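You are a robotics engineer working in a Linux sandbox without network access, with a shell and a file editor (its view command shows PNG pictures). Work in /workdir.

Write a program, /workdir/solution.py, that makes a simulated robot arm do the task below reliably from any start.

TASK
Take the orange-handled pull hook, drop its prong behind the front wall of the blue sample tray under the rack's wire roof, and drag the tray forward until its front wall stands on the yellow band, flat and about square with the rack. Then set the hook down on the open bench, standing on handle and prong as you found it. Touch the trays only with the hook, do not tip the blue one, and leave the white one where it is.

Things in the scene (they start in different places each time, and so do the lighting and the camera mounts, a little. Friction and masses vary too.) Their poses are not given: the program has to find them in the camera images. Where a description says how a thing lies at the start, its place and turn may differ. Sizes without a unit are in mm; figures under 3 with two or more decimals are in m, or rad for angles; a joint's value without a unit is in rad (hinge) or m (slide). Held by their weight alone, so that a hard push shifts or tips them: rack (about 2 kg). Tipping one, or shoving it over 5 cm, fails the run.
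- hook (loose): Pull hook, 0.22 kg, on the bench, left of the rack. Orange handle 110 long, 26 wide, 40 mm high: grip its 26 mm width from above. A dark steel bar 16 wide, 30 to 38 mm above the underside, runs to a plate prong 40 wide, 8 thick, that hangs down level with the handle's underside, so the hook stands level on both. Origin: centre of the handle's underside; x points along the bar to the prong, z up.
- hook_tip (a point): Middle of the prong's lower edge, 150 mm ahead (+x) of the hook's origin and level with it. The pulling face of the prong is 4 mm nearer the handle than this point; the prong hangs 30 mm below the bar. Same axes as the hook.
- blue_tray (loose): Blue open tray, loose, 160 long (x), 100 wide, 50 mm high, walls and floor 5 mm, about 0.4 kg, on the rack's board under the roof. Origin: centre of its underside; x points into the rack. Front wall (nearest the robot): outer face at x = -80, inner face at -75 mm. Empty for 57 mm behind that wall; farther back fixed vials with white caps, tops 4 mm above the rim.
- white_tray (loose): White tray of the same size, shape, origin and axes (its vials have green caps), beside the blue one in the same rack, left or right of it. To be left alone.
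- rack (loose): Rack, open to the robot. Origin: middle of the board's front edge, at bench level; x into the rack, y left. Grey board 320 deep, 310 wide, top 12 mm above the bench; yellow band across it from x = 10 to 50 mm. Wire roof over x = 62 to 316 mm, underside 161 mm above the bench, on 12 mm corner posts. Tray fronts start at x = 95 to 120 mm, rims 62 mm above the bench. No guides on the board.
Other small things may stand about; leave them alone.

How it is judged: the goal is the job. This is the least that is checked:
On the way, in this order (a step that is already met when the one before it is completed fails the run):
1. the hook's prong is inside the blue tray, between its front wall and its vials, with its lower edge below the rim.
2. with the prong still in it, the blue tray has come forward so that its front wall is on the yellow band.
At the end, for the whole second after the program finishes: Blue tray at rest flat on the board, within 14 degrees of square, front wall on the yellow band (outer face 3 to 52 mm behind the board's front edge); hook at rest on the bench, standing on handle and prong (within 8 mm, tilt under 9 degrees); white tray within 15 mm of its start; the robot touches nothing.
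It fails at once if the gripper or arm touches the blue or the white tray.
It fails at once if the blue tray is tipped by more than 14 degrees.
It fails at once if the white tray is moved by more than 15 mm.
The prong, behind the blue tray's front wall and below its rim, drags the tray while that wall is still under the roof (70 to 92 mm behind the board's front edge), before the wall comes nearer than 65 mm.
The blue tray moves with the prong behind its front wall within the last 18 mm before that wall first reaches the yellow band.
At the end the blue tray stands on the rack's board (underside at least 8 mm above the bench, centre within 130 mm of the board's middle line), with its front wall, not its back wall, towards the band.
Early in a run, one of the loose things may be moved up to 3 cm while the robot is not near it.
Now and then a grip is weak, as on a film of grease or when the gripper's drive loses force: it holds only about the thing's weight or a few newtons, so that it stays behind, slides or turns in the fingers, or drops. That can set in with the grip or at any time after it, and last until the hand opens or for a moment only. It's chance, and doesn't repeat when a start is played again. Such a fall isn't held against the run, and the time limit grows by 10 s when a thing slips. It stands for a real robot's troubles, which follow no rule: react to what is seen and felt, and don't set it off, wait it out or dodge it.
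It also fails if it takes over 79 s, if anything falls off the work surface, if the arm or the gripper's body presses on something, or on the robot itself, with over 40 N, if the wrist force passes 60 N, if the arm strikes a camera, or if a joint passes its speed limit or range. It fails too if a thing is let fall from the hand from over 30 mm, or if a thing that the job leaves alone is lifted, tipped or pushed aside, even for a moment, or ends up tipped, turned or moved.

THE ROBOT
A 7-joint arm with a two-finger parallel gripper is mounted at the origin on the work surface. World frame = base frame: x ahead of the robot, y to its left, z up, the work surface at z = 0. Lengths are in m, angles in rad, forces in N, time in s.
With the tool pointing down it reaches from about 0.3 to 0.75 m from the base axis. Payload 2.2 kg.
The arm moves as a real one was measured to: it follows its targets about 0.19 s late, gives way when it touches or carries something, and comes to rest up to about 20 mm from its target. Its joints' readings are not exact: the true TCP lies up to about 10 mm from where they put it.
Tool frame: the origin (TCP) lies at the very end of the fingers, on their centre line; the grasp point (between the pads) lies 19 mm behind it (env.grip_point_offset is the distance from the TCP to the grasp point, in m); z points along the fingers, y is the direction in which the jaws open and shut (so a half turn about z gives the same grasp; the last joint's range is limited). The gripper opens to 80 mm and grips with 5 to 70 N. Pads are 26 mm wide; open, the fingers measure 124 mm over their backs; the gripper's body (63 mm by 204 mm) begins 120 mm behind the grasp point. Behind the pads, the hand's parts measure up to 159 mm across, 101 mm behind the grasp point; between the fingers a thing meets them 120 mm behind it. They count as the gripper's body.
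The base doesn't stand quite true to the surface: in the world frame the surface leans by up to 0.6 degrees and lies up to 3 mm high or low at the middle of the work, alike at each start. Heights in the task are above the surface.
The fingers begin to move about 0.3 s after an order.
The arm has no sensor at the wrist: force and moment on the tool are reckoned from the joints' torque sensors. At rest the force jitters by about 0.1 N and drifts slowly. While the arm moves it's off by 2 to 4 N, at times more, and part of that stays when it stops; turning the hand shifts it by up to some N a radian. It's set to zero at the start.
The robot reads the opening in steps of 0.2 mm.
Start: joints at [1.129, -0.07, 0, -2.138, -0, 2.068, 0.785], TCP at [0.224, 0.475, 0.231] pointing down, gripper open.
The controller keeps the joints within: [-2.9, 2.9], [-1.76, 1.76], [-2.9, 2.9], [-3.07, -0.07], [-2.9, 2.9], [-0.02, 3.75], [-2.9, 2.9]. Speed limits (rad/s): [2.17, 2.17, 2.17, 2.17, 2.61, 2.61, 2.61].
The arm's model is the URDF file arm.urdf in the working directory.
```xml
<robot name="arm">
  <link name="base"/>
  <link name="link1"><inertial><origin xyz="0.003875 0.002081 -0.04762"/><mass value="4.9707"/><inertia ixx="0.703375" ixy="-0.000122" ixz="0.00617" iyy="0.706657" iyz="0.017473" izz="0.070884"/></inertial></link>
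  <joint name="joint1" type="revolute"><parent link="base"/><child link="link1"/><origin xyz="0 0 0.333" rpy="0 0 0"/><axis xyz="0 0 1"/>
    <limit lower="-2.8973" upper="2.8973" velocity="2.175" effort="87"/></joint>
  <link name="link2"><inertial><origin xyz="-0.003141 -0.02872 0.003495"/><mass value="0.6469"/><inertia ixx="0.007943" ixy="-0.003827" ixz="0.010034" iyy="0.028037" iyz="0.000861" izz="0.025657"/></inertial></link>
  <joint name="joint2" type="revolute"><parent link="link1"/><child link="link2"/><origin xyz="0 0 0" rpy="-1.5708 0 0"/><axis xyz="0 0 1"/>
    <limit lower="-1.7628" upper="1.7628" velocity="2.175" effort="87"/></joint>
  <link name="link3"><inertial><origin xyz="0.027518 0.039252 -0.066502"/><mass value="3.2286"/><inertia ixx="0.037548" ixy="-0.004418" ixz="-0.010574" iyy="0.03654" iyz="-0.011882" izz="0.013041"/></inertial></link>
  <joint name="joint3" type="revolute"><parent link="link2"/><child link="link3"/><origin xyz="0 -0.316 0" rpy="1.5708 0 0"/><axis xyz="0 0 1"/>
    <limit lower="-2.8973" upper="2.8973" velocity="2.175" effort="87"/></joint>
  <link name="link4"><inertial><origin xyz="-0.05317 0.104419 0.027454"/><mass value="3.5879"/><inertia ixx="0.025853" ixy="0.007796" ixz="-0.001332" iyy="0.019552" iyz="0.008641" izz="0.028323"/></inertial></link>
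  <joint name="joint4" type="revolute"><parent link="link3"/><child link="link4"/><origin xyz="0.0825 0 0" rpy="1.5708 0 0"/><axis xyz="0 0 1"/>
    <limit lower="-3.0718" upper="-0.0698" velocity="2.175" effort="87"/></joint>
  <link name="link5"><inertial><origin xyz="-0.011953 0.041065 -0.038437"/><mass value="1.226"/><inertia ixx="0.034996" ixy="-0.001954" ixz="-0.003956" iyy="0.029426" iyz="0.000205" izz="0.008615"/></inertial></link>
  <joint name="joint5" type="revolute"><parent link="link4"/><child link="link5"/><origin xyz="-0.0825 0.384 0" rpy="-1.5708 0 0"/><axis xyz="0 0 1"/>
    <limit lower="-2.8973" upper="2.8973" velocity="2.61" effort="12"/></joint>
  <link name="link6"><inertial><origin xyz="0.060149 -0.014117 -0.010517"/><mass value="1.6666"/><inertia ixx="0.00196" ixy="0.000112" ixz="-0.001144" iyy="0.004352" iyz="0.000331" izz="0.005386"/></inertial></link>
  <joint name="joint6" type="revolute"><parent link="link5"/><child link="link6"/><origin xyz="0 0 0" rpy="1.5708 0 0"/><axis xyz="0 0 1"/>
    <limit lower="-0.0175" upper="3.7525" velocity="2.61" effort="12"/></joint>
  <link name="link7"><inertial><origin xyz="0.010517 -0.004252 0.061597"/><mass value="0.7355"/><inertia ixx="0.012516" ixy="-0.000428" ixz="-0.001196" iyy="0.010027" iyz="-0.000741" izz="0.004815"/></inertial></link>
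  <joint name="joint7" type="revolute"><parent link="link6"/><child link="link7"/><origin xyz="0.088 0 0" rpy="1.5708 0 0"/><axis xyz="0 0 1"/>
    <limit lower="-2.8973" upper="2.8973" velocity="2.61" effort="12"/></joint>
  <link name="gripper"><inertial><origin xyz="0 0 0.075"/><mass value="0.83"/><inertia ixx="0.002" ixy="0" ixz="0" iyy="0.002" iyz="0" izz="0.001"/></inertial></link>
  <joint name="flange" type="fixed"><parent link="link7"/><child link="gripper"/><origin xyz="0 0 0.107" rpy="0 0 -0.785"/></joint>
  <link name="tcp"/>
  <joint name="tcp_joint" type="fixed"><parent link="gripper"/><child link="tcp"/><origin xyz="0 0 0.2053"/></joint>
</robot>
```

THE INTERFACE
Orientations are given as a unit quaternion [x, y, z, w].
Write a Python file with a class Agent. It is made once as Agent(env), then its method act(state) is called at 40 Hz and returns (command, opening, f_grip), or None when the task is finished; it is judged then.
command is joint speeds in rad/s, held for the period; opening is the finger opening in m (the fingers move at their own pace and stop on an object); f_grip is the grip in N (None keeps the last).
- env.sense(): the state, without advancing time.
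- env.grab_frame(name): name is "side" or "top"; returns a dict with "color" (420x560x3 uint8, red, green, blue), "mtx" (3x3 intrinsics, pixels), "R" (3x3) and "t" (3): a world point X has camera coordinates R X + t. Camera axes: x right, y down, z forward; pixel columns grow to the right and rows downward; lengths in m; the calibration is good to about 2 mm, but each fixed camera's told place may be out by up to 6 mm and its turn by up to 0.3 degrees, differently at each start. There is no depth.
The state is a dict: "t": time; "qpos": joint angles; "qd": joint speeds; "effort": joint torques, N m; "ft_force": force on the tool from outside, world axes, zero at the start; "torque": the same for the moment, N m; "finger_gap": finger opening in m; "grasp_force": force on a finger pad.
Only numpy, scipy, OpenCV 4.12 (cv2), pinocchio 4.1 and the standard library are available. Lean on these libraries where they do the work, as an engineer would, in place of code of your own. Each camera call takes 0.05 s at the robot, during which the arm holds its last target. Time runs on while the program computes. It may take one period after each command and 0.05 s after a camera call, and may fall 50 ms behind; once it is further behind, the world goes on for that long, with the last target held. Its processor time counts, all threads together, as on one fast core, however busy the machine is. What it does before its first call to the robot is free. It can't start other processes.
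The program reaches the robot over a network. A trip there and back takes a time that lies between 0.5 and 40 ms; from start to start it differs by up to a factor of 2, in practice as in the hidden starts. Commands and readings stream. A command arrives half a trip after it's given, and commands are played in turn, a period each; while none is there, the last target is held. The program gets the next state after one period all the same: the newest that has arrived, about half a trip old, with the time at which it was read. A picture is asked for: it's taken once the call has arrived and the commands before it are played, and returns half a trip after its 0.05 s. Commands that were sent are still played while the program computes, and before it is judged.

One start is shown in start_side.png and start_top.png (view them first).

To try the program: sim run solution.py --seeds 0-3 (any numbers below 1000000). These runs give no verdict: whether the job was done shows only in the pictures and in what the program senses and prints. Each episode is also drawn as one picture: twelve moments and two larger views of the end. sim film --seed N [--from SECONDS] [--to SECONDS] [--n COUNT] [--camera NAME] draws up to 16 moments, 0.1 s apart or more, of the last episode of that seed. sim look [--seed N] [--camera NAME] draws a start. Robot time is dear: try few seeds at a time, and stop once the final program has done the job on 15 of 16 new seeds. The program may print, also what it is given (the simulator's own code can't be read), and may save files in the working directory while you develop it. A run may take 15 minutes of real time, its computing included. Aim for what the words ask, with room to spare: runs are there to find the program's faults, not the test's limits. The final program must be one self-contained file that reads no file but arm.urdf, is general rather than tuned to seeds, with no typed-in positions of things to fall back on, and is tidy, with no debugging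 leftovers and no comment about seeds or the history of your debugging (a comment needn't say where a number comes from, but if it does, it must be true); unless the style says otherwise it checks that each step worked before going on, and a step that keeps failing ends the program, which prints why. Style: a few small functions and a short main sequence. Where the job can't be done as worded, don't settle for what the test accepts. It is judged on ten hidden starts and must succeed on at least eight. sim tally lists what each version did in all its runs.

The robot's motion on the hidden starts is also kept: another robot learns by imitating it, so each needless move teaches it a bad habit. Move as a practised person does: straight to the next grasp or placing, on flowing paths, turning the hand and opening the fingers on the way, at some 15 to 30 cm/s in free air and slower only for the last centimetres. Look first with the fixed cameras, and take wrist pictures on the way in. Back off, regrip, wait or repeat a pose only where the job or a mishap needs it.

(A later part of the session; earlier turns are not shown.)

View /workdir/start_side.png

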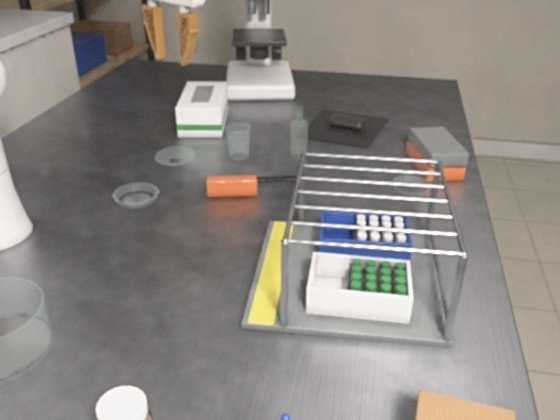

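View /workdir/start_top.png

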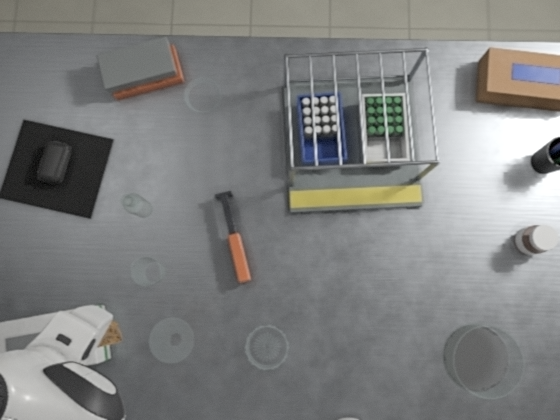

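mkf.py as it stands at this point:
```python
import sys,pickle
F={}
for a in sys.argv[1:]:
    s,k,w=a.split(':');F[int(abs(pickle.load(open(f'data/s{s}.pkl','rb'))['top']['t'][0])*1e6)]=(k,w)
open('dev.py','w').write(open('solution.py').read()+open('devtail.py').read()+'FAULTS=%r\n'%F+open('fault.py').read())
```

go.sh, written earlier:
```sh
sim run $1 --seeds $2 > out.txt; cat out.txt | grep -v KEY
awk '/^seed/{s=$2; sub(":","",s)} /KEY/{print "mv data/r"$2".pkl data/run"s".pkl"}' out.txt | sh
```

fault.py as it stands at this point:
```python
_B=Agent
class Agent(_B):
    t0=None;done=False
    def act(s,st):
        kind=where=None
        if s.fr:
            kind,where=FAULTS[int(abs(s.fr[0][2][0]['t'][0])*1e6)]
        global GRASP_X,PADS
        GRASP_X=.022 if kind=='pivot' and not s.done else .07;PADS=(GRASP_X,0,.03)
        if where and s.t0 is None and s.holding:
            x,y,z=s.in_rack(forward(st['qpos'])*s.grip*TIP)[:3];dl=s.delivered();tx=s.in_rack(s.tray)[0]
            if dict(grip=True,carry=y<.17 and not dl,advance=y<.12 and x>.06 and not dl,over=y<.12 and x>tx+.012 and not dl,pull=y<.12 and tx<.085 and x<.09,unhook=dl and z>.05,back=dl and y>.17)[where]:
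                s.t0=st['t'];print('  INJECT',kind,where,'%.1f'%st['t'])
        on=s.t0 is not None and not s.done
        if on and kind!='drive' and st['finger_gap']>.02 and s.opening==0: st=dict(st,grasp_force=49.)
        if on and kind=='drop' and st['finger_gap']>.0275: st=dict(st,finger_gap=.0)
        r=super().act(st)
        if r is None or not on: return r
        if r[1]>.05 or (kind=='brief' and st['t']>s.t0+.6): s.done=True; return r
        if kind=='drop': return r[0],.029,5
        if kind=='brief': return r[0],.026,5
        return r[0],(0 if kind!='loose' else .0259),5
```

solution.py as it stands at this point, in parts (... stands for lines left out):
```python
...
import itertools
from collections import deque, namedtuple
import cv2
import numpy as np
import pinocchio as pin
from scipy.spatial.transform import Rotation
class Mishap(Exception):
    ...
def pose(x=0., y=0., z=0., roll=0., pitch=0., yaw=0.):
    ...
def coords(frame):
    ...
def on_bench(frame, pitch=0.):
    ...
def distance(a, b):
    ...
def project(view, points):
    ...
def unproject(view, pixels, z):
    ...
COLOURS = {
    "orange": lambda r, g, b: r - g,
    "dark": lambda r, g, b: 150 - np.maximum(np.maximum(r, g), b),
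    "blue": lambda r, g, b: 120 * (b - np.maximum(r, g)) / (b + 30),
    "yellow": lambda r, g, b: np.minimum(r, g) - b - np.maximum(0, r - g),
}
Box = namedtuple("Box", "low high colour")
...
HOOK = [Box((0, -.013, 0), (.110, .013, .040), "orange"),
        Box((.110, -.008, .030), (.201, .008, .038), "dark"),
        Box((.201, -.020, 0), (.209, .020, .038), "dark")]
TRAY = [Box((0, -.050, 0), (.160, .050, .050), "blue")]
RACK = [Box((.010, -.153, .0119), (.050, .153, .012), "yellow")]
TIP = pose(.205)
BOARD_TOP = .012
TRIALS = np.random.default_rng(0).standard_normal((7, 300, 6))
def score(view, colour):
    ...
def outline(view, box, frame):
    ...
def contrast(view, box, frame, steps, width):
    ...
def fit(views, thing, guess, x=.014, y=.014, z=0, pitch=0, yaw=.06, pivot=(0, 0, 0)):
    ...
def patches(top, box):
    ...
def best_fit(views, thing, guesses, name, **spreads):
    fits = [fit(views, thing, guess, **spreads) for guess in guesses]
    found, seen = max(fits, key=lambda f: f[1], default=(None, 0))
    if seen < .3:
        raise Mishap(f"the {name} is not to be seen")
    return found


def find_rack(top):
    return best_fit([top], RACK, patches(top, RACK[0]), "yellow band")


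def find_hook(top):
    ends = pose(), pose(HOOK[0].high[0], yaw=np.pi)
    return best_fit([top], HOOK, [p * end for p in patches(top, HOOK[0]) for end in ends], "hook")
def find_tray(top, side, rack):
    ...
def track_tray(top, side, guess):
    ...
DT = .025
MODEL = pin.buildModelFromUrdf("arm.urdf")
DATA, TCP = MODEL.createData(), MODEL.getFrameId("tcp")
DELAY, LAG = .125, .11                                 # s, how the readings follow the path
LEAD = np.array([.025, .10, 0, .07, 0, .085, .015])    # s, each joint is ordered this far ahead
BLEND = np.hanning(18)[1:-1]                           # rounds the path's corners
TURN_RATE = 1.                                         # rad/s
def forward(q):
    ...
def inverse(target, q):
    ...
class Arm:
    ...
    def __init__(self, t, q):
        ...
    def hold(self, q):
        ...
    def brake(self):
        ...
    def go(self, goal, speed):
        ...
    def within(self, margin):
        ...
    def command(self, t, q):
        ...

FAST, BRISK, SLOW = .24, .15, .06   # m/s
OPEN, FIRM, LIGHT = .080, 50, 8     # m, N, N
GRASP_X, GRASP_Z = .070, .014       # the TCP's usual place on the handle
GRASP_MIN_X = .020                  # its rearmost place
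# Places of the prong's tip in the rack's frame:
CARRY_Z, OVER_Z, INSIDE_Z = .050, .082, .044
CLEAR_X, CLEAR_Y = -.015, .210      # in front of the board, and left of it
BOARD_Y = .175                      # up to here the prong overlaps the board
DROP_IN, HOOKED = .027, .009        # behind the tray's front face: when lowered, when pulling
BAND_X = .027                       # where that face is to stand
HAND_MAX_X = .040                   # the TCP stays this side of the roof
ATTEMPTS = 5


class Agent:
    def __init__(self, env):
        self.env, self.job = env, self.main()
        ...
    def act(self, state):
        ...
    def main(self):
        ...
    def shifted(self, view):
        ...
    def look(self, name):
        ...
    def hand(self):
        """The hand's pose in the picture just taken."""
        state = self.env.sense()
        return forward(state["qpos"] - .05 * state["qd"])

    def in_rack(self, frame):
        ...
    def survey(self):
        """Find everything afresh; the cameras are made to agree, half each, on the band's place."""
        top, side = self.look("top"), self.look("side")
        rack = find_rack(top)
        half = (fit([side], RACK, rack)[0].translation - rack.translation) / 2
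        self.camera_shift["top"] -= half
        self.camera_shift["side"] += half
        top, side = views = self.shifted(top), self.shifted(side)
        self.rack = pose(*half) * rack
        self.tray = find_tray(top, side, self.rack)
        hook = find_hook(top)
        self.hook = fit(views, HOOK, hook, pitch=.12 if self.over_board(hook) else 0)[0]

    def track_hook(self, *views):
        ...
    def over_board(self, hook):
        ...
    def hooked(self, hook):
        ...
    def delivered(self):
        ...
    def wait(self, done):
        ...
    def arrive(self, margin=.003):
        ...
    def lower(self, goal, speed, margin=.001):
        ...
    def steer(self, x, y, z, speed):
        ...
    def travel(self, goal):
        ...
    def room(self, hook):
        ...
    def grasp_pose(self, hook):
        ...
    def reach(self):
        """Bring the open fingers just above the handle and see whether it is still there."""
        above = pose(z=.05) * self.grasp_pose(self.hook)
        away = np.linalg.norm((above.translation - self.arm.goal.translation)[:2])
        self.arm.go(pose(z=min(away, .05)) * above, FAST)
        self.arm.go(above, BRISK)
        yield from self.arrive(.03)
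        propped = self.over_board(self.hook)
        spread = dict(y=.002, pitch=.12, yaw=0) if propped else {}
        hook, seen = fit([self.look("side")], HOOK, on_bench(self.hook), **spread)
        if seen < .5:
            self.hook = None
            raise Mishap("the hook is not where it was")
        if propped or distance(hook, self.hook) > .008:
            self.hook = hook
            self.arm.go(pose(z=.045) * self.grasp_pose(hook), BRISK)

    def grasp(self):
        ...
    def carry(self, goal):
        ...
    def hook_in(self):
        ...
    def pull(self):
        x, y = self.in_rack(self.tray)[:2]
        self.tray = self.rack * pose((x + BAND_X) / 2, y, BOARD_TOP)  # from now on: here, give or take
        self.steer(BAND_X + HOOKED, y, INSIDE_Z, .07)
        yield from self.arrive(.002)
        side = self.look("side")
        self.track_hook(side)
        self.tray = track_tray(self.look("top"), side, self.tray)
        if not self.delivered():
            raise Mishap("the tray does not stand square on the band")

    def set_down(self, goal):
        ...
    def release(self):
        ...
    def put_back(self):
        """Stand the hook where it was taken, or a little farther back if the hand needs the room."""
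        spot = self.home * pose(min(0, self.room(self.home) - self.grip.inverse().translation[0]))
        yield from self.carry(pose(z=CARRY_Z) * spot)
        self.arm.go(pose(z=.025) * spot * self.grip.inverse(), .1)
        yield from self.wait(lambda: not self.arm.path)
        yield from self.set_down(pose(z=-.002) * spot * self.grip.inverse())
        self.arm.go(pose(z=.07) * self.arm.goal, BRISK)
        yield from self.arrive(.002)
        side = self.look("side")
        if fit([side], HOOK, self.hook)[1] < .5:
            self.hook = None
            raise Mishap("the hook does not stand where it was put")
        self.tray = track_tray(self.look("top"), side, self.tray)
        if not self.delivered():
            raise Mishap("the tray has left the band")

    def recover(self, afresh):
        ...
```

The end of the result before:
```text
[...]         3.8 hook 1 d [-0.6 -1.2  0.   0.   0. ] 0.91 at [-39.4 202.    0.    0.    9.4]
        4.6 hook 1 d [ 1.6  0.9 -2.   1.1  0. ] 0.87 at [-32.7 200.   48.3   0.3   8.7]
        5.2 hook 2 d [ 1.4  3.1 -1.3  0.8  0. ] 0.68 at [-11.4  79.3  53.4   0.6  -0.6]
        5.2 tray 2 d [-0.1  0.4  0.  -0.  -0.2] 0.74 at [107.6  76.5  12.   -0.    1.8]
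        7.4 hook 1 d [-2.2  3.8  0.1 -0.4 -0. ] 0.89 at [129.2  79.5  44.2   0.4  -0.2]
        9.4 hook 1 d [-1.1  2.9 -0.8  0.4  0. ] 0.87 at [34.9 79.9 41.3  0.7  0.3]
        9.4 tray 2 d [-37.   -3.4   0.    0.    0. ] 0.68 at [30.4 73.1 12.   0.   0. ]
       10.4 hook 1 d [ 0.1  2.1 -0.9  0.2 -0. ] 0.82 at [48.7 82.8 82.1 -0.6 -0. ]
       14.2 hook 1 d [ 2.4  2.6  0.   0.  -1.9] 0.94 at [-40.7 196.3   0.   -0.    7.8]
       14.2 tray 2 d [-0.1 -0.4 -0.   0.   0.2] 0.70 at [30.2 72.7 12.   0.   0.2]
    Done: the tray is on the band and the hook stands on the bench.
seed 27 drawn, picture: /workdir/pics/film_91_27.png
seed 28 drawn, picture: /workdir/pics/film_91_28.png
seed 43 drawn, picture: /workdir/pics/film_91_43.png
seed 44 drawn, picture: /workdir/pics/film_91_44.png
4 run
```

```bash
cd /workdir; cat > t6.py <<'E'
import pickle,solution as S,numpy as np,cv2,itertools
from solution import pose
rows=[]
for i in(27,21,16):
    f=pickle.load(open(f'data/s{i}.pkl','rb'))
    class Env:
        def grab_frame(s,n): return f[n]
    a=S.Agent(Env());a.survey();top,side=a.look('top'),a.look('side');r=[]
    Ts=[a.tray,S.fit([top],S.TRAY,a.tray,x=.003)[0],S.fit([top,side],S.TRAY,a.tray*pose(0,-.012),y=.005)[0]];print([S.coords(a.rack.actInv(T)).round(3)[[0,1,5]] for T in Ts])
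    for v,sc in((top,0),(top,1),(side,0)):
        u,w=S.project(v,(a.tray*pose(.08,0,.03)).translation[None])[0].astype(int);im=v['color'][...,::-1] if not sc else cv2.cvtColor(np.clip(S.score(v,'blue')*5,0,255).astype(np.uint8),8)
        im=cv2.resize(im[w-50:w+50,u-60:u+60],None,fx=5,fy=5,interpolation=cv2.INTER_CUBIC)
        for T,c in zip(Ts,((0,255,0),(0,0,255),(0,255,255))):
            cs=np.array(list(itertools.product(*zip(S.TRAY[0].low,S.TRAY[0].high))));p=(S.project(v,cs@T.rotation.T+T.translation)-(u-60,w-50)+.5)*5
            cv2.polylines(im,[cv2.convexHull(p.astype(np.int32))],True,c,1)
        r.append(im)
    rows.append(np.hstack(r))
cv2.imwrite('z.png',np.vstack(rows))
E
python3 t6.py
```

View /workdir/z.png

View /workdir/pics/film_91_44.png

```text
[array([ 0.103,  0.086, -0.069]), array([ 0.109,  0.086, -0.063]), array([ 0.103,  0.073, -0.034])]
[array([ 0.111, -0.064, -0.036]), array([ 0.113, -0.073,  0.   ]), array([ 0.111, -0.066, -0.024])]
[array([0.097, 0.071, 0.06 ]), array([0.097, 0.071, 0.058]), array([0.097, 0.067, 0.082])]
```

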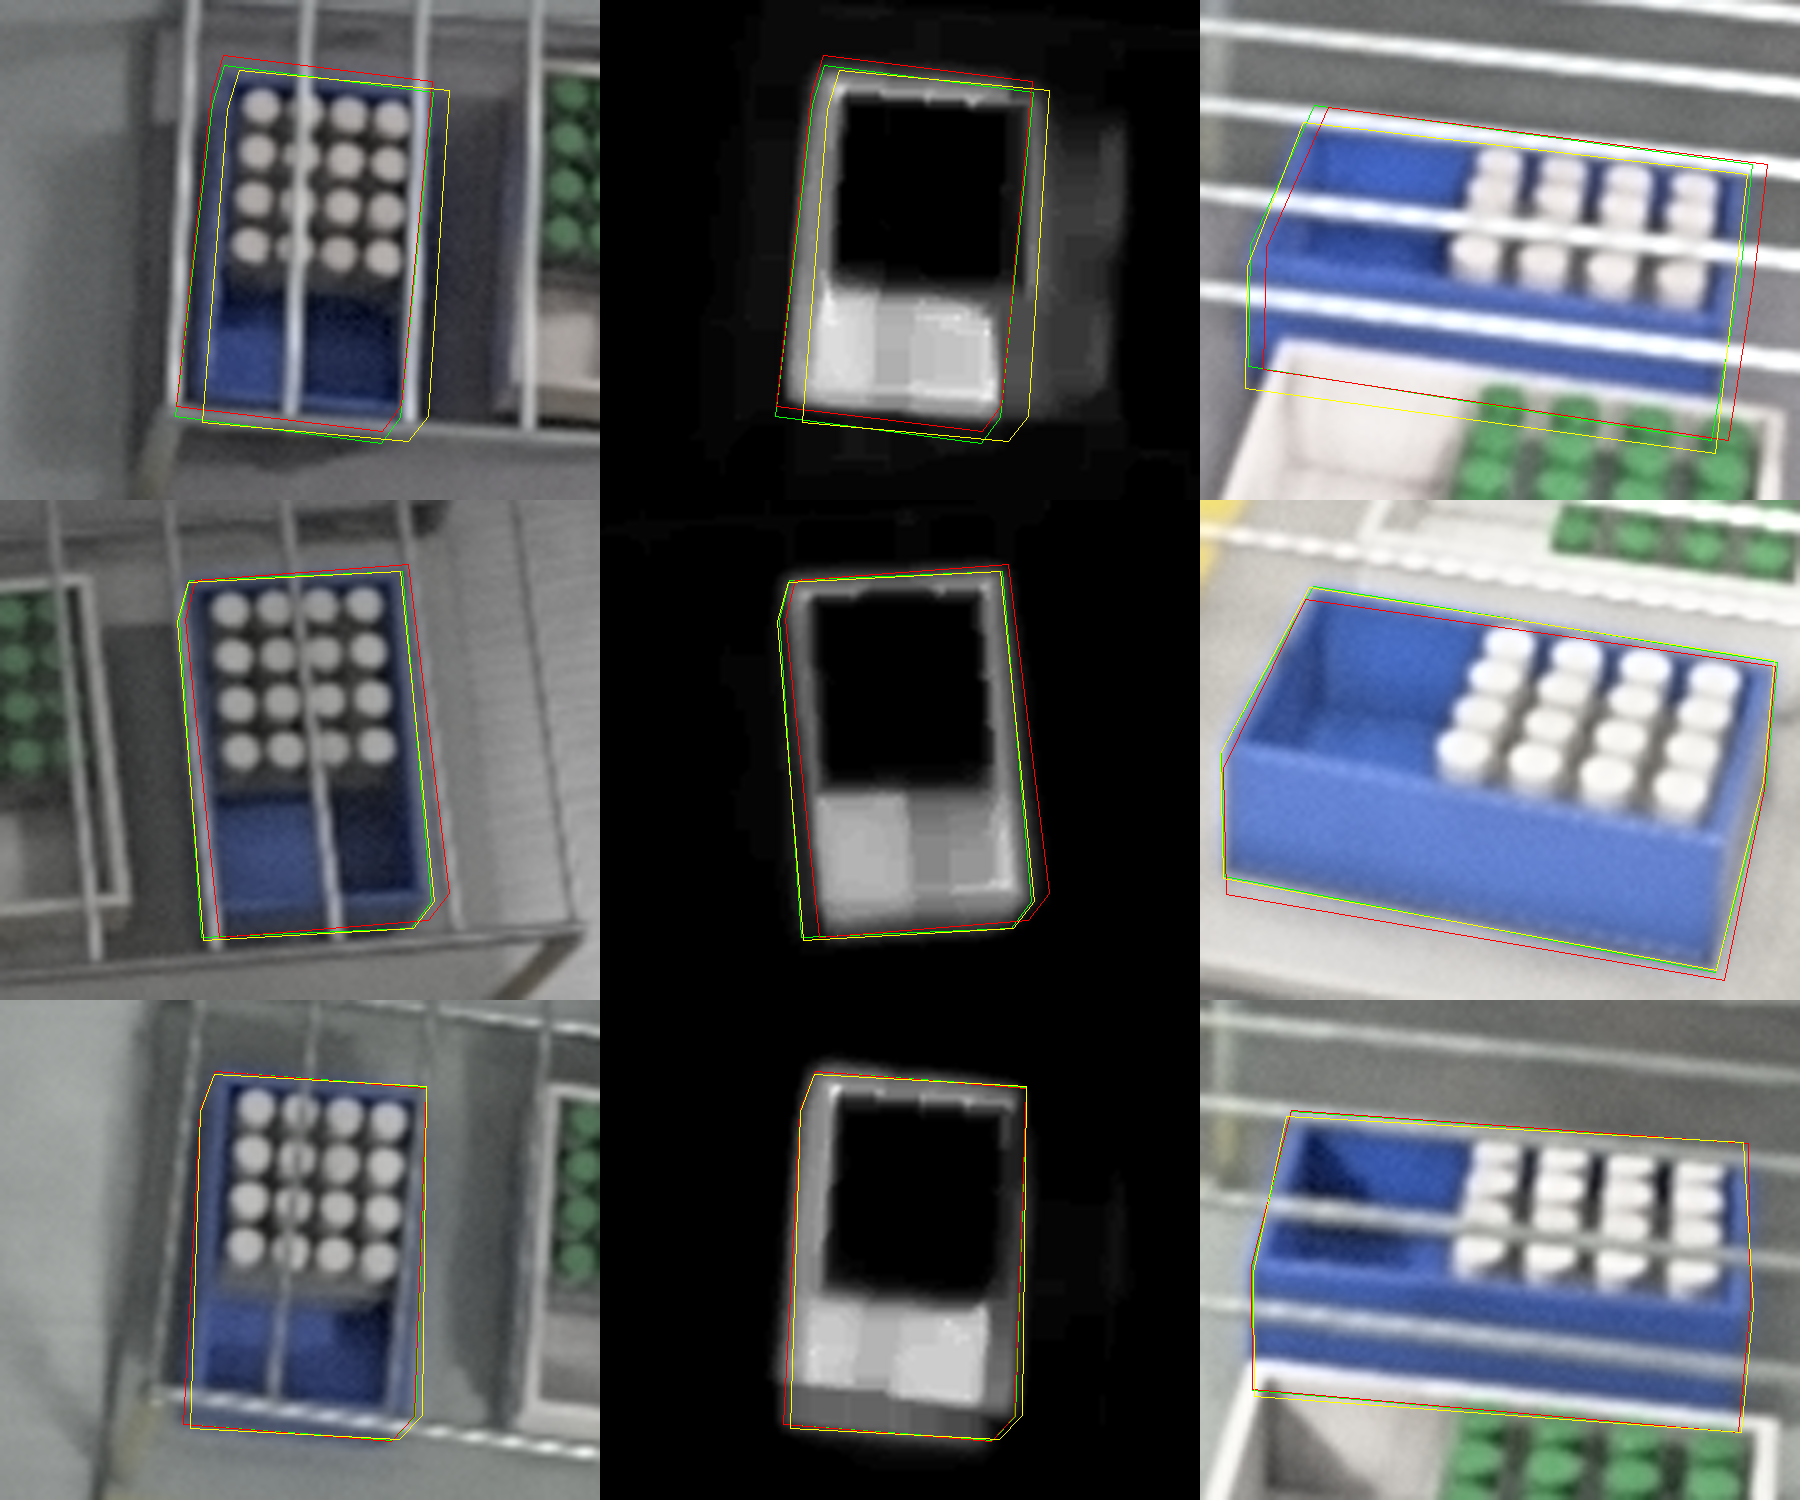

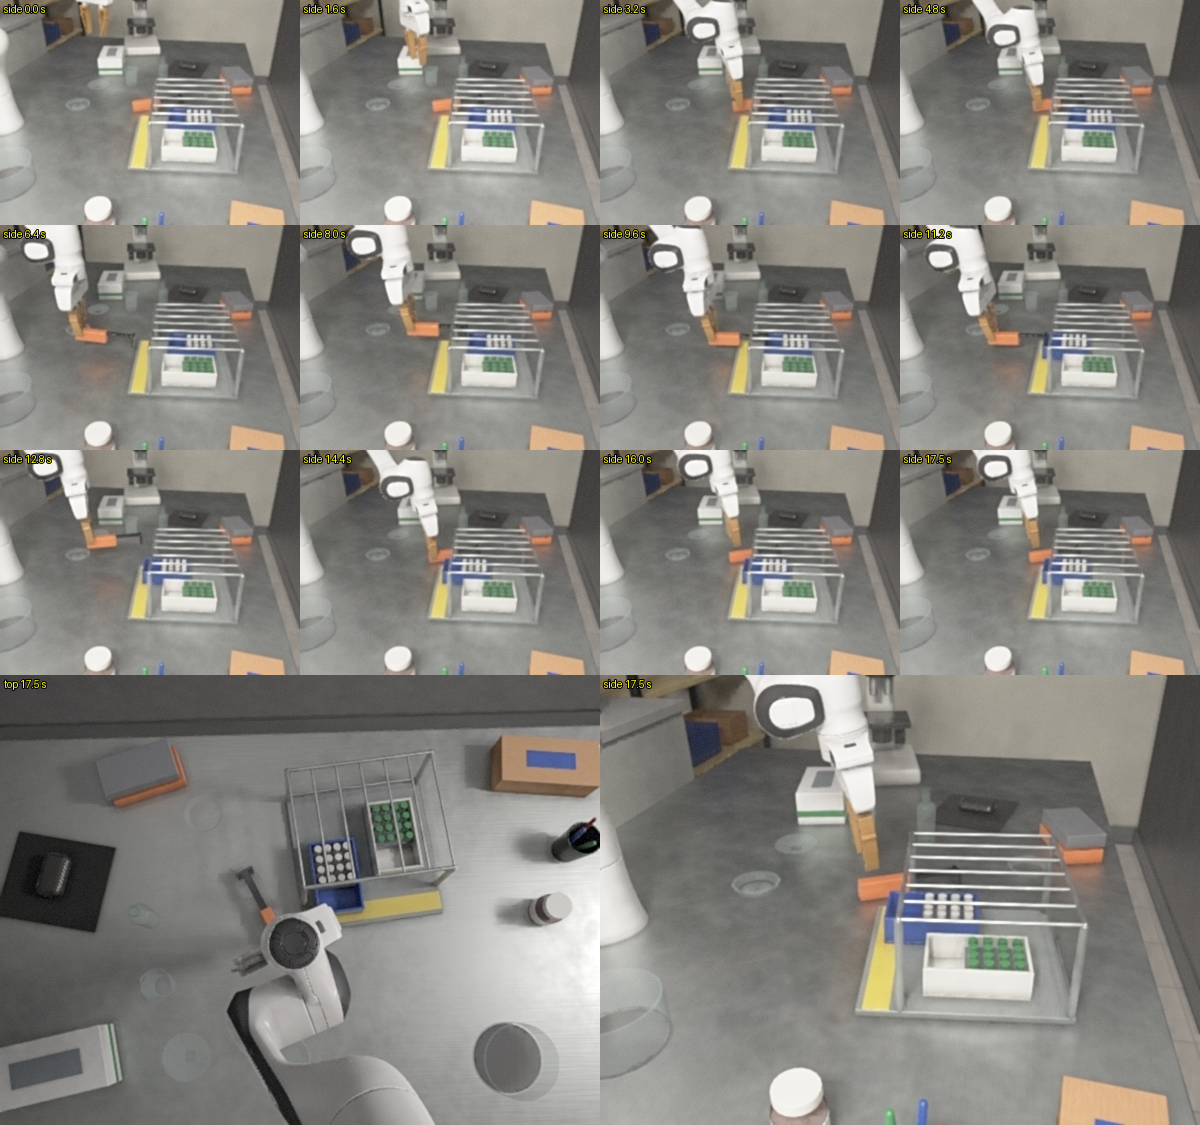

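```bash
cd /workdir; python3 - <<'E'
s=open('solution.py').read()
def rep(a,b):
    global s
    assert s.count(a)==1,a
    s=s.replace(a,b)
rep('''def find_rack(top):
    return best_fit([top], RACK, patches(top, RACK[0]), "yellow band")''','''def find_rack(top, last_seen):
    return best_fit([top], RACK, patches(top, RACK[0]) if last_seen is None else [last_seen], "yellow band")''')
rep("find_rack(top)\n","find_rack(top, self.rack)\n")
rep("if seen < .5:","if seen < .45:")
rep("self.hook)[1] < .5:","self.hook)[1] < .45:")
rep('''"""The hand's pose in the picture just taken."""''','''"""The hand's pose one camera call ago, to match a picture just taken."""''')
rep('''        x, y = self.in_rack(self.tray)[:2]
        self.tray = self.rack * pose((x + BAND_X) / 2, y, BOARD_TOP)  # from now on: here, give or take
''','''        """Drag the tray along the rack's axis; it is then searched for from halfway along that path."""
        x, y = self.in_rack(self.tray)[:2]
        self.tray = self.rack * pose((x + BAND_X) / 2, y, BOARD_TOP)
''')
rep("# the TCP stays this side of the roof","# not the tip but the TCP: it stays this side of the roof")
rep('''CLEAR_X, CLEAR_Y = -.015, .210 ''','''CLEAR_X, CLEAR_Y = -.015, .210 ''')
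open('solution.py','w').write(s)
E
sed -n '225,$p' solution.py; awk 'length>115' solution.py
```

```text
        change = wanted - self.sent[-1][1]
        self.sent.append((t, wanted))
        while self.sent[1][0] < t - DELAY + DT / 2:
            self.sent.popleft()
        self.expected = self.expected + (self.sent[0][1] - self.expected) * -np.expm1((self.time - t) / LAG)
        self.time, error = t, self.expected - q
        self.trim = np.clip(self.trim + DT * error, -.03, .03)
        speed = np.clip((wanted + LEAD * change / DT + .4 * error + self.trim - self.target) / DT, -1.6, 1.6)
        self.target = self.target + speed * DT
        return speed


# ---------------------------------------------------------------- job

FAST, BRISK, SLOW = .24, .15, .06   # m/s
OPEN, FIRM, LIGHT = .080, 50, 8     # m, N, N
GRASP_X, GRASP_Z = .070, .014       # the TCP's usual place on the handle
GRASP_MIN_X = .020                  # its rearmost place
# Places of the prong's tip in the rack's frame:
CARRY_Z, OVER_Z, INSIDE_Z = .050, .082, .044
CLEAR_X, CLEAR_Y = -.015, .210      # in front of the board, and left of it
BOARD_Y = .175                      # up to here the prong overlaps the board
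DROP_IN, HOOKED = .027, .009        # behind the tray's front face: when lowered, when pulling
BAND_X = .027                       # where that face is to stand
HAND_MAX_X = .040                   # not the tip but the TCP: it stays this side of the roof
ATTEMPTS = 5


class Agent:
    def __init__(self, env):
        self.env, self.job = env, self.main()
        self.state = self.arm = self.lookout = None
        self.opening, self.force, self.holding = OPEN, FIRM, False
        self.upward = deque(maxlen=3)
        self.camera_shift = {"top": np.zeros(3), "side": np.zeros(3)}
        self.rack = self.tray = self.hook = self.home = self.grip = None

    def act(self, state):
        self.state = state
        self.upward.append(state["ft_force"][2])
        if self.arm is None:
            self.arm, self.lookout = Arm(state["t"], state["qpos"]), forward(state["qpos"])
        try:
            next(self.job)
        except StopIteration:
            return None
        return self.arm.command(state["t"], state["qpos"]), self.opening, self.force

    def main(self):
        for attempt in range(ATTEMPTS):
            try:
                if attempt:
                    yield from self.recover(afresh=attempt > 1)
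                if self.hook is None:
                    self.survey()
                yield from self.reach()
                yield from self.grasp()
                if not self.delivered():
                    yield from self.hook_in()
                    yield from self.pull()
                yield from self.put_back()
                print("Done: the tray is on the band and the hook stands on the bench.")
                return
            except Mishap as mishap:
                print(f"{self.state['t']:.1f} s: {mishap}")
        print(f"Giving up after {ATTEMPTS} attempts.")

    # What is seen and felt

    def shifted(self, view):
        return dict(view, t=view["told"] + view["R"] @ self.camera_shift[view["name"]])

    def look(self, name):
        view = self.env.grab_frame(name)
        return self.shifted(dict(view, name=name, told=view["t"]))

    def hand(self):
        """The hand's pose one camera call ago, to match a picture just taken."""
        state = self.env.sense()
        return forward(state["qpos"] - .05 * state["qd"])

    def in_rack(self, frame):
        return coords(self.rack.actInv(frame))

    def survey(self):
        """Find everything afresh; the cameras are made to agree, half each, on the band's place."""
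        top, side = self.look("top"), self.look("side")
        rack = find_rack(top, self.rack)
        half = (fit([side], RACK, rack)[0].translation - rack.translation) / 2
        self.camera_shift["top"] -= half
        self.camera_shift["side"] += half
        top, side = views = self.shifted(top), self.shifted(side)
        self.rack = pose(*half) * rack
        self.tray = find_tray(top, side, self.rack)
        hook = find_hook(top)
        self.hook = fit(views, HOOK, hook, pitch=.12 if self.over_board(hook) else 0)[0]

    def track_hook(self, *views):
        """Check that the hook still sits in the fingers as it was taken; return how it sits."""
        hand, pads = self.hand(), self.grip.actInv(pose(z=-self.env.grip_point_offset)).translation
        hook, seen = fit(views, HOOK, hand * self.grip, x=.012, y=.006, z=.003, pitch=.15, yaw=0, pivot=pads)
        slip = coords((hand * self.grip * pose(*pads)).actInv(hook * pose(*pads)))
        if seen < .35 or np.linalg.norm(slip[:3]) > .016 or abs(slip[4]) > .1:
            raise Mishap("the hook has slipped in the fingers")
        return hand.actInv(hook)

    def over_board(self, hook):
        x, y = self.in_rack(hook * TIP)[:2]
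        return x > CLEAR_X + .008 and abs(y) < BOARD_Y

    def hooked(self, hook):
        x, y, z = self.tray.actInv(hook * TIP).translation
        return 0 < x < .065 and abs(y) < .04 and z < .048

    def delivered(self):
        x, *_, yaw = self.in_rack(self.tray)
        return abs(x - BAND_X) < .019 and abs(yaw) < .2

    # Moves

    def wait(self, done):
        """Let time pass until done, and feel for a collision or a failing grip meanwhile."""
        while not done():
            if np.linalg.norm(self.state["ft_force"]) > 25:
                self.arm.hold(self.state["qpos"])
                raise Mishap("the hand has run into something")
            if self.holding and self.state["finger_gap"] < .020:
                raise Mishap("the hook has left the fingers")
            if self.holding and self.state["grasp_force"] < FIRM / 2:
                raise Mishap("the grip has gone weak")
            yield

    def arrive(self, margin=.003):
        yield from self.wait(lambda: self.arm.within(margin))

    def lower(self, goal, speed, margin=.001):
        """Go down to the goal; stop and return False if something is in the way."""
        limit = np.mean(self.upward) + 6
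        self.arm.go(goal, speed)
        yield from self.wait(lambda: self.arm.within(margin) or np.mean(self.upward) > limit)
        if np.mean(self.upward) > limit:
            self.arm.hold(self.state["qpos"])
            return False
        return True

    def steer(self, x, y, z, speed):
        """Queue a move of the prong's tip in the rack's frame, with the hook level and square."""
        self.arm.go(self.rack * pose(x, y, z) * (self.grip * TIP).inverse(), speed)

    def travel(self, goal):
        """Queue a carry of the hook to a pose, round the rack's left front corner if that is between."""
        start, end = self.in_rack(self.arm.goal * self.grip * TIP), self.in_rack(goal * TIP)
        if (start[1] - BOARD_Y) * (end[1] - BOARD_Y) < 0:
            y = min(CLEAR_Y, max(start[1], end[1]))
            corner = start + (end - start) * (y - start[1]) / (end[1] - start[1])
            corner[0], corner[2] = min(corner[0], CLEAR_X), max(start[2], CARRY_Z)
            self.arm.go(self.rack * pose(*corner) * (self.grip * TIP).inverse(), FAST)
        self.arm.go(goal * self.grip.inverse(), FAST)

    def room(self, hook):
        """How far from the hook's heel the TCP may be without the gripper's body meeting the roof's left edge."""
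        edge = np.array([hook.actInv(self.rack * pose(x, .155)).translation for x in np.arange(.056, .2, .005)])
        return edge[np.abs(edge[:, 1]) < .122, 0].min(initial=np.inf) - .055

    def grasp_pose(self, hook):
        """The hand on the handle: farther back for a deep tray; back, then leaning, for a roof close by."""
        deep = np.clip(self.in_rack(self.tray)[0] - .135, 0, .045)
        x = min(GRASP_X - deep, self.room(hook))
        lean = np.clip((GRASP_MIN_X - x) / .14, 0, .15)
        return hook * pose(max(x, GRASP_MIN_X), 0, GRASP_Z, pitch=-lean) * pose(roll=np.pi)

    # Steps of the job

    def reach(self):
        """Bring the open fingers just above the handle and see whether it is still there."""
        above = pose(z=.05) * self.grasp_pose(self.hook)
        away = np.linalg.norm((above.translation - self.arm.goal.translation)[:2])
        self.arm.go(pose(z=min(away, .05)) * above, FAST)
        self.arm.go(above, BRISK)
        yield from self.arrive(.03)
        propped = self.over_board(self.hook)
        spread = dict(y=.002, pitch=.12, yaw=0) if propped else {}
        hook, seen = fit([self.look("side")], HOOK, on_bench(self.hook), **spread)
        if seen < .45:
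            self.hook = None
            raise Mishap("the hook is not where it was")
        if propped or distance(hook, self.hook) > .008:
            self.hook = hook
            self.arm.go(pose(z=.045) * self.grasp_pose(hook), BRISK)

    def grasp(self):
        """Close on the handle and measure how it sits; the rack is checked while the fingers move."""
        goal = self.grasp_pose(self.hook)
        if not (yield from self.lower(goal, .09, margin=.012)):
            raise Mishap("the fingers came down on something")
        self.opening, self.force, deadline = 0, FIRM, self.state["t"] + 2
        yield from self.arrive(.001)
        views = self.look("top"), self.look("side")
        if not self.over_board(self.hook):
            self.rack = fit(views, RACK, self.rack)[0]
        self.tray = track_tray(*views, self.tray)
        yield from self.wait(lambda: self.state["grasp_force"] > FIRM / 2 or self.state["t"] > deadline)
        side, hand = self.look("side"), self.hand()
        guess = on_bench(hand * goal.actInv(self.hook), coords(self.hook)[4])
        self.hook = fit([side], HOOK, guess, x=.01, y=.005, yaw=0)[0]
        self.grip = hand.actInv(self.hook)
        if not .020 < self.env.sense()["finger_gap"] < .030:
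            raise Mishap("the fingers have not closed on the handle's width (missed, or the hook is on its side)")
        self.holding = True
        if self.home is None:
            self.home = self.hook

    def carry(self, goal):
        """Raise the hook off the bench or out of the tray, see that it comes along, and head for the goal."""
        start = self.arm.goal
        if self.over_board(start * self.grip):
            x, y, z = self.in_rack(start * self.grip * TIP)[:3]
            if self.hooked(start * self.grip):
                x = max(x, self.in_rack(self.tray)[0] + HOOKED + .008)
                self.steer(x, y, z + .004, SLOW)
            self.steer(x, y, OVER_Z, BRISK)
            yield from self.arrive(.010)
            self.track_hook(self.look("side"))
            self.travel(goal)
        else:
            self.arm.go(pose(z=CARRY_Z - .01) * start, BRISK)
            self.travel(goal)
            yield from self.wait(lambda: distance(forward(self.arm.expected), start) > .04 or self.arm.within(.01))
            self.track_hook(self.look("side"))

    def hook_in(self):
        """Carry the prong over the tray's front wall and lower it behind that wall."""
        if self.hooked(self.hook):
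            self.steer(*self.in_rack(self.hook * TIP)[:2], INSIDE_Z, SLOW)
            return
        height = OVER_Z if self.over_board(self.hook) else CARRY_Z + .01
        yield from self.carry(self.rack * pose(CLEAR_X, self.in_rack(self.tray)[1], height) * TIP.inverse())
        yield from self.arrive(.006)
        views = self.look("top"), self.look("side")
        self.grip = self.track_hook(*views)
        self.rack = fit(views, RACK, self.rack)[0]
        self.tray = track_tray(*views, self.tray)
        x, y = self.in_rack(self.tray * pose(DROP_IN))[:2]
        if x - (self.grip * TIP).translation[0] > HAND_MAX_X:
            raise Mishap("the grip is too near the prong to reach the tray")
        self.steer(x - DROP_IN - .05, y, OVER_Z, BRISK)
        self.steer(x, y, OVER_Z, BRISK)
        self.steer(x, y, INSIDE_Z, .08)
        yield from self.arrive(.005)
        if not self.hooked(self.hand() * self.track_hook(self.look("side"))):
            raise Mishap("the prong is not in the tray")

    def pull(self):
        """Drag the tray along the rack's axis; it is then searched for from halfway along that path."""
        x, y = self.in_rack(self.tray)[:2]
        self.tray = self.rack * pose((x + BAND_X) / 2, y, BOARD_TOP)
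        self.steer(BAND_X + HOOKED, y, INSIDE_Z, .07)
        yield from self.arrive(.002)
        side = self.look("side")
        self.track_hook(side)
        self.tray = track_tray(self.look("top"), side, self.tray)
        if not self.delivered():
            raise Mishap("the tray does not stand square on the band")

    def set_down(self, goal):
        """Lower the hook until it stands and let go; if it lands early, let it level in a light grip."""
        self.holding = False
        if not (yield from self.lower(goal, SLOW)) and distance(self.arm.goal, goal) > .008:
            self.force, loosened = LIGHT, self.state["t"] + .4
            yield from self.wait(lambda: self.state["t"] > loosened)
            yield from self.lower(goal, SLOW)
        self.hook = on_bench(self.hand() * self.grip)
        yield from self.release()

    def release(self):
        self.opening, deadline = OPEN, self.state["t"] + 1.5
        yield from self.wait(lambda: self.state["finger_gap"] > .045 or self.state["t"] > deadline)

    def put_back(self):
        """Stand the hook where it was taken, or a little farther back if the hand needs the room."""
        spot = self.home * pose(min(0, self.room(self.home) - self.grip.inverse().translation[0]))
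        yield from self.carry(pose(z=CARRY_Z) * spot)
        self.arm.go(pose(z=.025) * spot * self.grip.inverse(), .1)
        yield from self.wait(lambda: not self.arm.path)
        yield from self.set_down(pose(z=-.002) * spot * self.grip.inverse())
        self.arm.go(pose(z=.07) * self.arm.goal, BRISK)
        yield from self.arrive(.002)
        side = self.look("side")
        if fit([side], HOOK, self.hook)[1] < .45:
            self.hook = None
            raise Mishap("the hook does not stand where it was put")
        self.tray = track_tray(self.look("top"), side, self.tray)
        if not self.delivered():
            raise Mishap("the tray has left the band")

    def recover(self, afresh):
        """Stop, put the hook down if it is still held, and clear the view if its place is in doubt."""
        was_holding, self.holding = self.holding, False
        if was_holding:
            self.hook = on_bench(self.hand() * self.grip)
        elif afresh:
            self.hook = None
        self.arm.brake()
        for _ in range(len(BLEND)):
            yield
        if was_holding and self.state["finger_gap"] > .020:
            heel = (self.arm.goal * self.grip).translation[2]
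            yield from self.set_down(pose(z=-heel) * self.arm.goal)
        else:
            yield from self.release()
        height = .12 if self.hook is None else .06
        self.arm.go(pose(z=max(0, height - self.arm.goal.translation[2])) * self.arm.goal, BRISK)
        if self.hook is None:
            self.arm.go(self.lookout, FAST)
            yield from self.arrive()
```

```bash
cd /workdir; python3 - <<'E'
s=open('solution.py').read()
s=s.replace("dict(y=.002, pitch=.12, yaw=0)","dict(x=.04, y=.002, pitch=.12, yaw=0)")
s=s.replace('''HAND_MAX_X = .040                   # not the tip but the TCP: it stays this side of the roof
''','').replace('''GRASP_MIN_X = .020                  # its rearmost place
''','''GRASP_MIN_X = .020                  # its rearmost place
HAND_MAX_X = .040                   # how far it may go into the rack, short of the roof
''')
s=s.replace('''        self.expected = self.expected + (self.sent[0][1] - self.expected) * -np.expm1((self.time - t) / LAG)
''','''        due = self.sent[0][1]
        self.expected = due + (self.expected - due) * np.exp((self.time - t) / LAG)
''')
open('solution.py','w').write(s)
s=open('fault.py').read()
a=s.index("        global GRASP_X");b=s.index("        if where and s.t0")
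s=s[:a]+s[b:]
s=s.replace("pull=y<.12","start=y<.12 and tx<.085,pull=y<.12").replace("if kind=='drop': return","if kind in('drop','silent'): return")
open('fault.py','w').write(s)
E
python3 mkf.py 8:silent:start 10:drop:start 9:drop:grip 15:brief:carry; sh go.sh dev.py 8,9,10,15 | grep -v " rack "
```

```text
seed 8: ran (36.4 s, 0.45 s of it while the program computed)
  peaks (forces smoothed over 0.04 s; joint_speed as a share of its limit): {'wrist_N': 6.7, 'joint_speed': 0.42}
  printed:
        2.3 hook 1 d [14.4  2.2  0.  -0.  -0.8] 0.88 at [101.1 258.2  -0.    0.   -7.1]
        3.6 tray 2 d [-0.1  0.7  0.  -0.  -0.5] 0.87 at [118.8 -69.8  12.   -0.   -2. ]
        4.3 hook 1 d [-0.3 -2.7  0.   0.  -0. ] 0.83 at [101.8 256.9  -0.   -0.   -7.4]
        5.1 hook 1 d [ 2.  -0.8 -1.5  1.2 -0. ] 0.74 at [ 90.9 250.6  41.4   0.1  -7.4]
        7.1 hook 2 d [ 2.7  2.3 -0.1  0.2  0. ] 0.73 at [-13.5 -69.4  60.   -0.4  -0. ]
        7.1 tray 2 d [-0.4 -0.9  0.  -0.   0.5] 0.85 at [118.3 -70.9  12.   -0.   -1.5]
    8.0 s: the grip has gone weak
       12.4 hook 1 d [-0.7  3.3  0.  -2.1  0. ] 0.86 at [ 84.8 -69.9   7.6  -2.1   0.2]
       13.7 tray 2 d [ 0.5  0.3 -0.   0.  -0.2] 0.86 at [118.7 -70.6  12.   -0.   -1.7]
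       14.3 hook 1 d [ 2.1  2.5 -0.   0.  -0. ] 0.85 at [ 85.4 -67.7   7.7  -2.1  -0.2]
       15.4 hook 1 d [ 0.8  1.8 -0.4  0.2  0. ] 0.81 at [ 92.2 -62.1  84.5  -1.1   0.3]
       16.4 hook 2 d [ 3.  -4.4  3.6  0.1  0. ] 0.69 at [-17.2 -72.1  83.1   0.5  -0.5]
       16.4 tray 2 d [-0.1  0.3 -0.  -0.  -0.2] 0.86 at [118.6 -70.1  12.   -0.   -1.9]
       18.6 hook 1 d [-2.3  3.2 -1.   1.   0. ] 0.86 at [141.3 -65.7  39.9   1.5   0.2]
      INJECT silent start 18.8
       20.8 hook 1 d [-23.1  -0.4   0.6   2.2   0. ] 0.14 at [ 11.8 -69.9  38.9   2.4  -0.3]
    20.8 s: the hook has slipped in the fingers
       23.7 hook 1 d [109.7   2.3   0.   -9.9  -0. ] 0.88 at [139.4 -66.2  35.3  -9.9  -0. ]
       25.6 tray 2 d [45.9  0.1  0.   0.  -1.9] 0.85 at [118.7 -69.9  12.    0.   -1.9]
       26.3 hook 1 d [-0.1 -0.1 -0.   0.   0. ] 0.89 at [139.1 -67.2  35.3  -9.9   0.1]
       28.9 hook 1 d [ 2.1  2.7 -0.3  1.4  0. ] 0.89 at [ 36.7 -65.9  38.4   1.8  -0.3]
       28.9 tray 2 d [-40.9  -6.3  -0.   -0.   -1.3] 0.72 at [ 32.  -76.2  12.   -0.   -1.3]
       29.9 hook 1 d [ 3.2  1.9 -0.4  0.9  0. ] 0.79 at [ 54.3 -72.3  80.4   0.1  -0.2]
       34.8 hook 1 d [ 0.6 -2.2  0.  -0.  -1.1] 0.82 at [101.3 249.1   0.   -0.   -8.4]
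       34.8 tray 2 d [ 0.1 -0.9 -0.  -0.   0.5] 0.78 at [ 32.  -77.1  12.   -0.   -0.8]
    Done: the tray is on the band and the hook stands on the bench.
seed 9: ran (22.99 s, 0.27 s of it while the program computed)
  peaks (forces smoothed over 0.04 s; joint_speed as a share of its limit): {'wrist_N': 3.42, 'joint_speed': 0.41}
  printed:
        2.4 hook 1 d [18.4  9.2 -0.   0.  -1.5] 0.74 at [133.8 297.2   0.    0.   -6.1]
        3.7 tray 2 d [-0.1 -0.2 -0.  -0.   0.2] 0.96 at [115.2 -70.5  12.   -0.    2. ]
        4.4 hook 1 d [-0.2 -2.8  0.  -0.   0. ] 0.58 at [136.  294.5   0.   -0.   -6.6]
      INJECT drop grip 4.5
    4.9 s: the hook has left the fingers
        6.3 hook 1 d [ 0.8 12.2  0.  -0.  -3.3] 0.71 at [137.3 295.1   0.   -0.   -9.9]
        7.6 tray 2 d [ 0.1 -0.2  0.   0.   0.1] 0.97 at [115.2 -70.5  12.   -0.    2.1]
        8.3 hook 1 d [-0.4 -1.3  0.  -0.   0. ] 0.60 at [137.3 293.2   0.   -0.   -9.8]
        9.1 hook 1 d [2.2 3.1 0.5 0.2 0. ] 0.80 at [129.7 291.8  44.6  -1.   -9.8]
       11.2 hook 2 d [ 5.6  7.3 -1.1 -0.2 -0. ] 0.71 at [ -9.5 -62.3  61.8  -1.   -0.2]
       11.2 tray 2 d [-0.3  0.3  0.  -0.  -0.1] 0.98 at [114.9 -70.5  12.   -0.    2.1]
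       13.4 hook 1 d [-0.4  2.8 -0.5  0.2  0. ] 0.76 at [137.8 -64.5  42.7   0.8   0.3]
       15.5 hook 1 d [-0.1  2.1 -0.9  0.3  0. ] 0.78 at [ 37.3 -67.7  41.7   0.4  -0.4]
       15.5 tray 2 d [-38.4  -1.7   0.   -0.   -1.1] 0.81 at [ 32.6 -72.2  12.   -0.   -1.1]
       16.5 hook 1 d [-0.4  1.7 -1.6  0.4  0. ] 0.80 at [ 51.2 -72.3  80.7  -0.4  -0.3]
       21.5 hook 1 d [-2.1  2.4 -0.   0.  -4.2] 0.74 at [129.5 279.1  -0.   -0.  -10.7]
       21.5 tray 2 d [-0.2 -0.5 -0.   0.  -0. ] 0.84 at [ 32.3 -72.7  12.   -0.   -1.1]
    Done: the tray is on the band and the hook stands on the bench.
seed 10: ran (21.79 s, 0.31 s of it while the program computed)
  peaks (forces smoothed over 0.04 s; joint_speed as a share of its limit): {'wrist_N': 3.44, 'joint_speed': 0.46}
  printed:
        2.0 hook 1 d [-1.2  3.6 -0.   0.   1.3] 0.64 at [ 46.8 386.1  -0.   -0.   10.1]
        3.3 tray 2 d [-0.1 -3.2 -0.   0.   1.3] 0.59 at [107.6  69.6  12.   -0.    4.2]
        3.9 hook 1 d [ 0.2  9.9  0.   0.  -0. ] 0.60 at [ 48.5 388.6  -0.    0.    8.6]
        4.8 hook 1 d [-1.3  0.4 -0.5  1.6  0. ] 0.69 at [ 44.7 374.7  43.7   0.3   7.9]
        6.2 hook 2 d [ 3.1 -5.3  1.7  1.4  0. ] 0.56 at [-13.5  63.   54.2   1.7  -0.3]
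        6.2 tray 2 d [ 0.2 -0.2 -0.  -0.   0.1] 0.60 at [107.7  68.6  12.   -0.    4.3]
        8.4 hook 1 d [-0.2  1.8 -0.5  1.7 -0. ] 0.80 at [130.2  72.5  38.8   2.3  -0.1]
      INJECT drop start 8.5
    8.9 s: the hook has left the fingers
       10.3 hook 1 d [  0.5   0.2   0.  -10.8   0. ] 0.70 at [129.8  71.1  38.6 -10.8  -0. ]
       11.7 tray 2 d [40.3  1.9 -0.   0.   3.3] 0.58 at [107.6  70.4  12.    0.    3.3]
       12.3 hook 1 d [ 2.9 10.  -0.  -0.   0. ] 0.67 at [129.6  82.   39.1 -10.8   0.1]
       14.8 hook 1 d [ 0.7 -1.6 -1.3  2.5 -0. ] 0.72 at [34.6 67.3 34.4  2.9  0.3]
       14.8 tray 2 d [-36.5   2.2   0.   -0.   -0.8] 0.55 at [30.8 72.6 12.  -0.  -0.8]
       15.8 hook 1 d [ 0.8 -2.3 -1.6  2.7 -0. ] 0.68 at [50.  70.5 75.4  1.8  0.1]
       20.2 hook 1 d [-2.8  4.8  0.   0.  -1.2] 0.67 at [ 43.6 387.9  -0.   -0.    7.5]
       20.2 tray 2 d [ 0.4 -0.1 -0.  -0.  -0.1] 0.59 at [31.2 72.5 12.  -0.  -0.9]
    Done: the tray is on the band and the hook stands on the bench.
seed 15: ran (25.27 s, 0.39 s of it while the program computed)
  peaks (forces smoothed over 0.04 s; joint_speed as a share of its limit): {'wrist_N': 3.47, 'joint_speed': 0.29}
  printed:
        2.1 hook 1 d [-0.6 -1.2  0.   0.  -1.9] 0.97 at [  7.7 446.4  -0.    0.   21.9]
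        3.3 tray 2 d [-0.4  0.3 -0.  -0.  -0.2] 0.87 at [111.9 -75.6  12.   -0.   -1.3]
        4.0 hook 1 d [-0.3 -0.1 -0.   0.   0. ] 0.88 at [  3.  454.7  -0.    0.   24. ]
        4.8 hook 1 d [1.1 1.4 0.2 1.4 0. ] 0.88 at [  6.8 437.5  45.6  -0.   22.6]
      INJECT brief carry 6.0
    6.6 s: the grip has gone weak
        9.9 hook 1 d [ 1.5 61.1  0.  -0.  -1.4] 0.49 at [-14.4 -20.3   0.   -0.   -1.5]
       11.5 tray 2 d [ 0.  -0.3 -0.   0.   0. ] 0.88 at [111.8 -75.9  12.   -0.   -1.3]
       12.2 hook 1 d [ 1.6  1.2  0.  -0.   0. ] 0.62 at [-13.3 -16.4   0.   -0.   -1.1]
       13.0 hook 1 d [-2.4  5.6 -0.7  3.8  0. ] 0.82 at [-12.7 -28.8  36.9   3.3  -1.9]
       13.3 hook 2 d [ 1.4 -0.7  4.6  2.7 -0. ] 0.66 at [-16.9 -80.9  56.5   2.2  -0.8]
       13.3 tray 2 d [ 0.1  0.4  0.   0.  -0. ] 0.87 at [111.9 -75.4  12.   -0.   -1.3]
       15.6 hook 1 d [ 0.4  5.6 -2.1  1.5  0. ] 0.69 at [135.4 -71.   36.4   2.4   0.3]
       17.6 hook 1 d [-5.4  3.3 -1.2  1.6 -0. ] 0.69 at [ 29.6 -72.2  37.6   1.9  -0.4]
       17.6 tray 2 d [-38.5   1.7  -0.   -0.   -4.3] 0.78 at [ 30.9 -73.7  12.   -0.   -4.3]
       18.6 hook 1 d [ 5.4  1.9 -1.9  0.4  0. ] 0.70 at [ 56.1 -76.3  80.9  -0.5  -0.2]
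       23.7 hook 1 d [-0.2  6.9 -0.  -0.  -6.2] 0.96 at [  8.6 439.1  -0.   -0.   17.8]
       23.7 tray 2 d [ 0.2 -0.2 -0.   0.  -0.1] 0.76 at [ 31.1 -73.9  12.   -0.   -4.4]
    Done: the tray is on the band and the hook stands on the bench.
seed 8 drawn, picture: /workdir/pics/film_95_8.png
seed 9 drawn, picture: /workdir/pics/film_95_9.png
seed 10 drawn, picture: /workdir/pics/film_95_10.png
seed 15 drawn, picture: /workdir/pics/film_95_15.png
4 run
```

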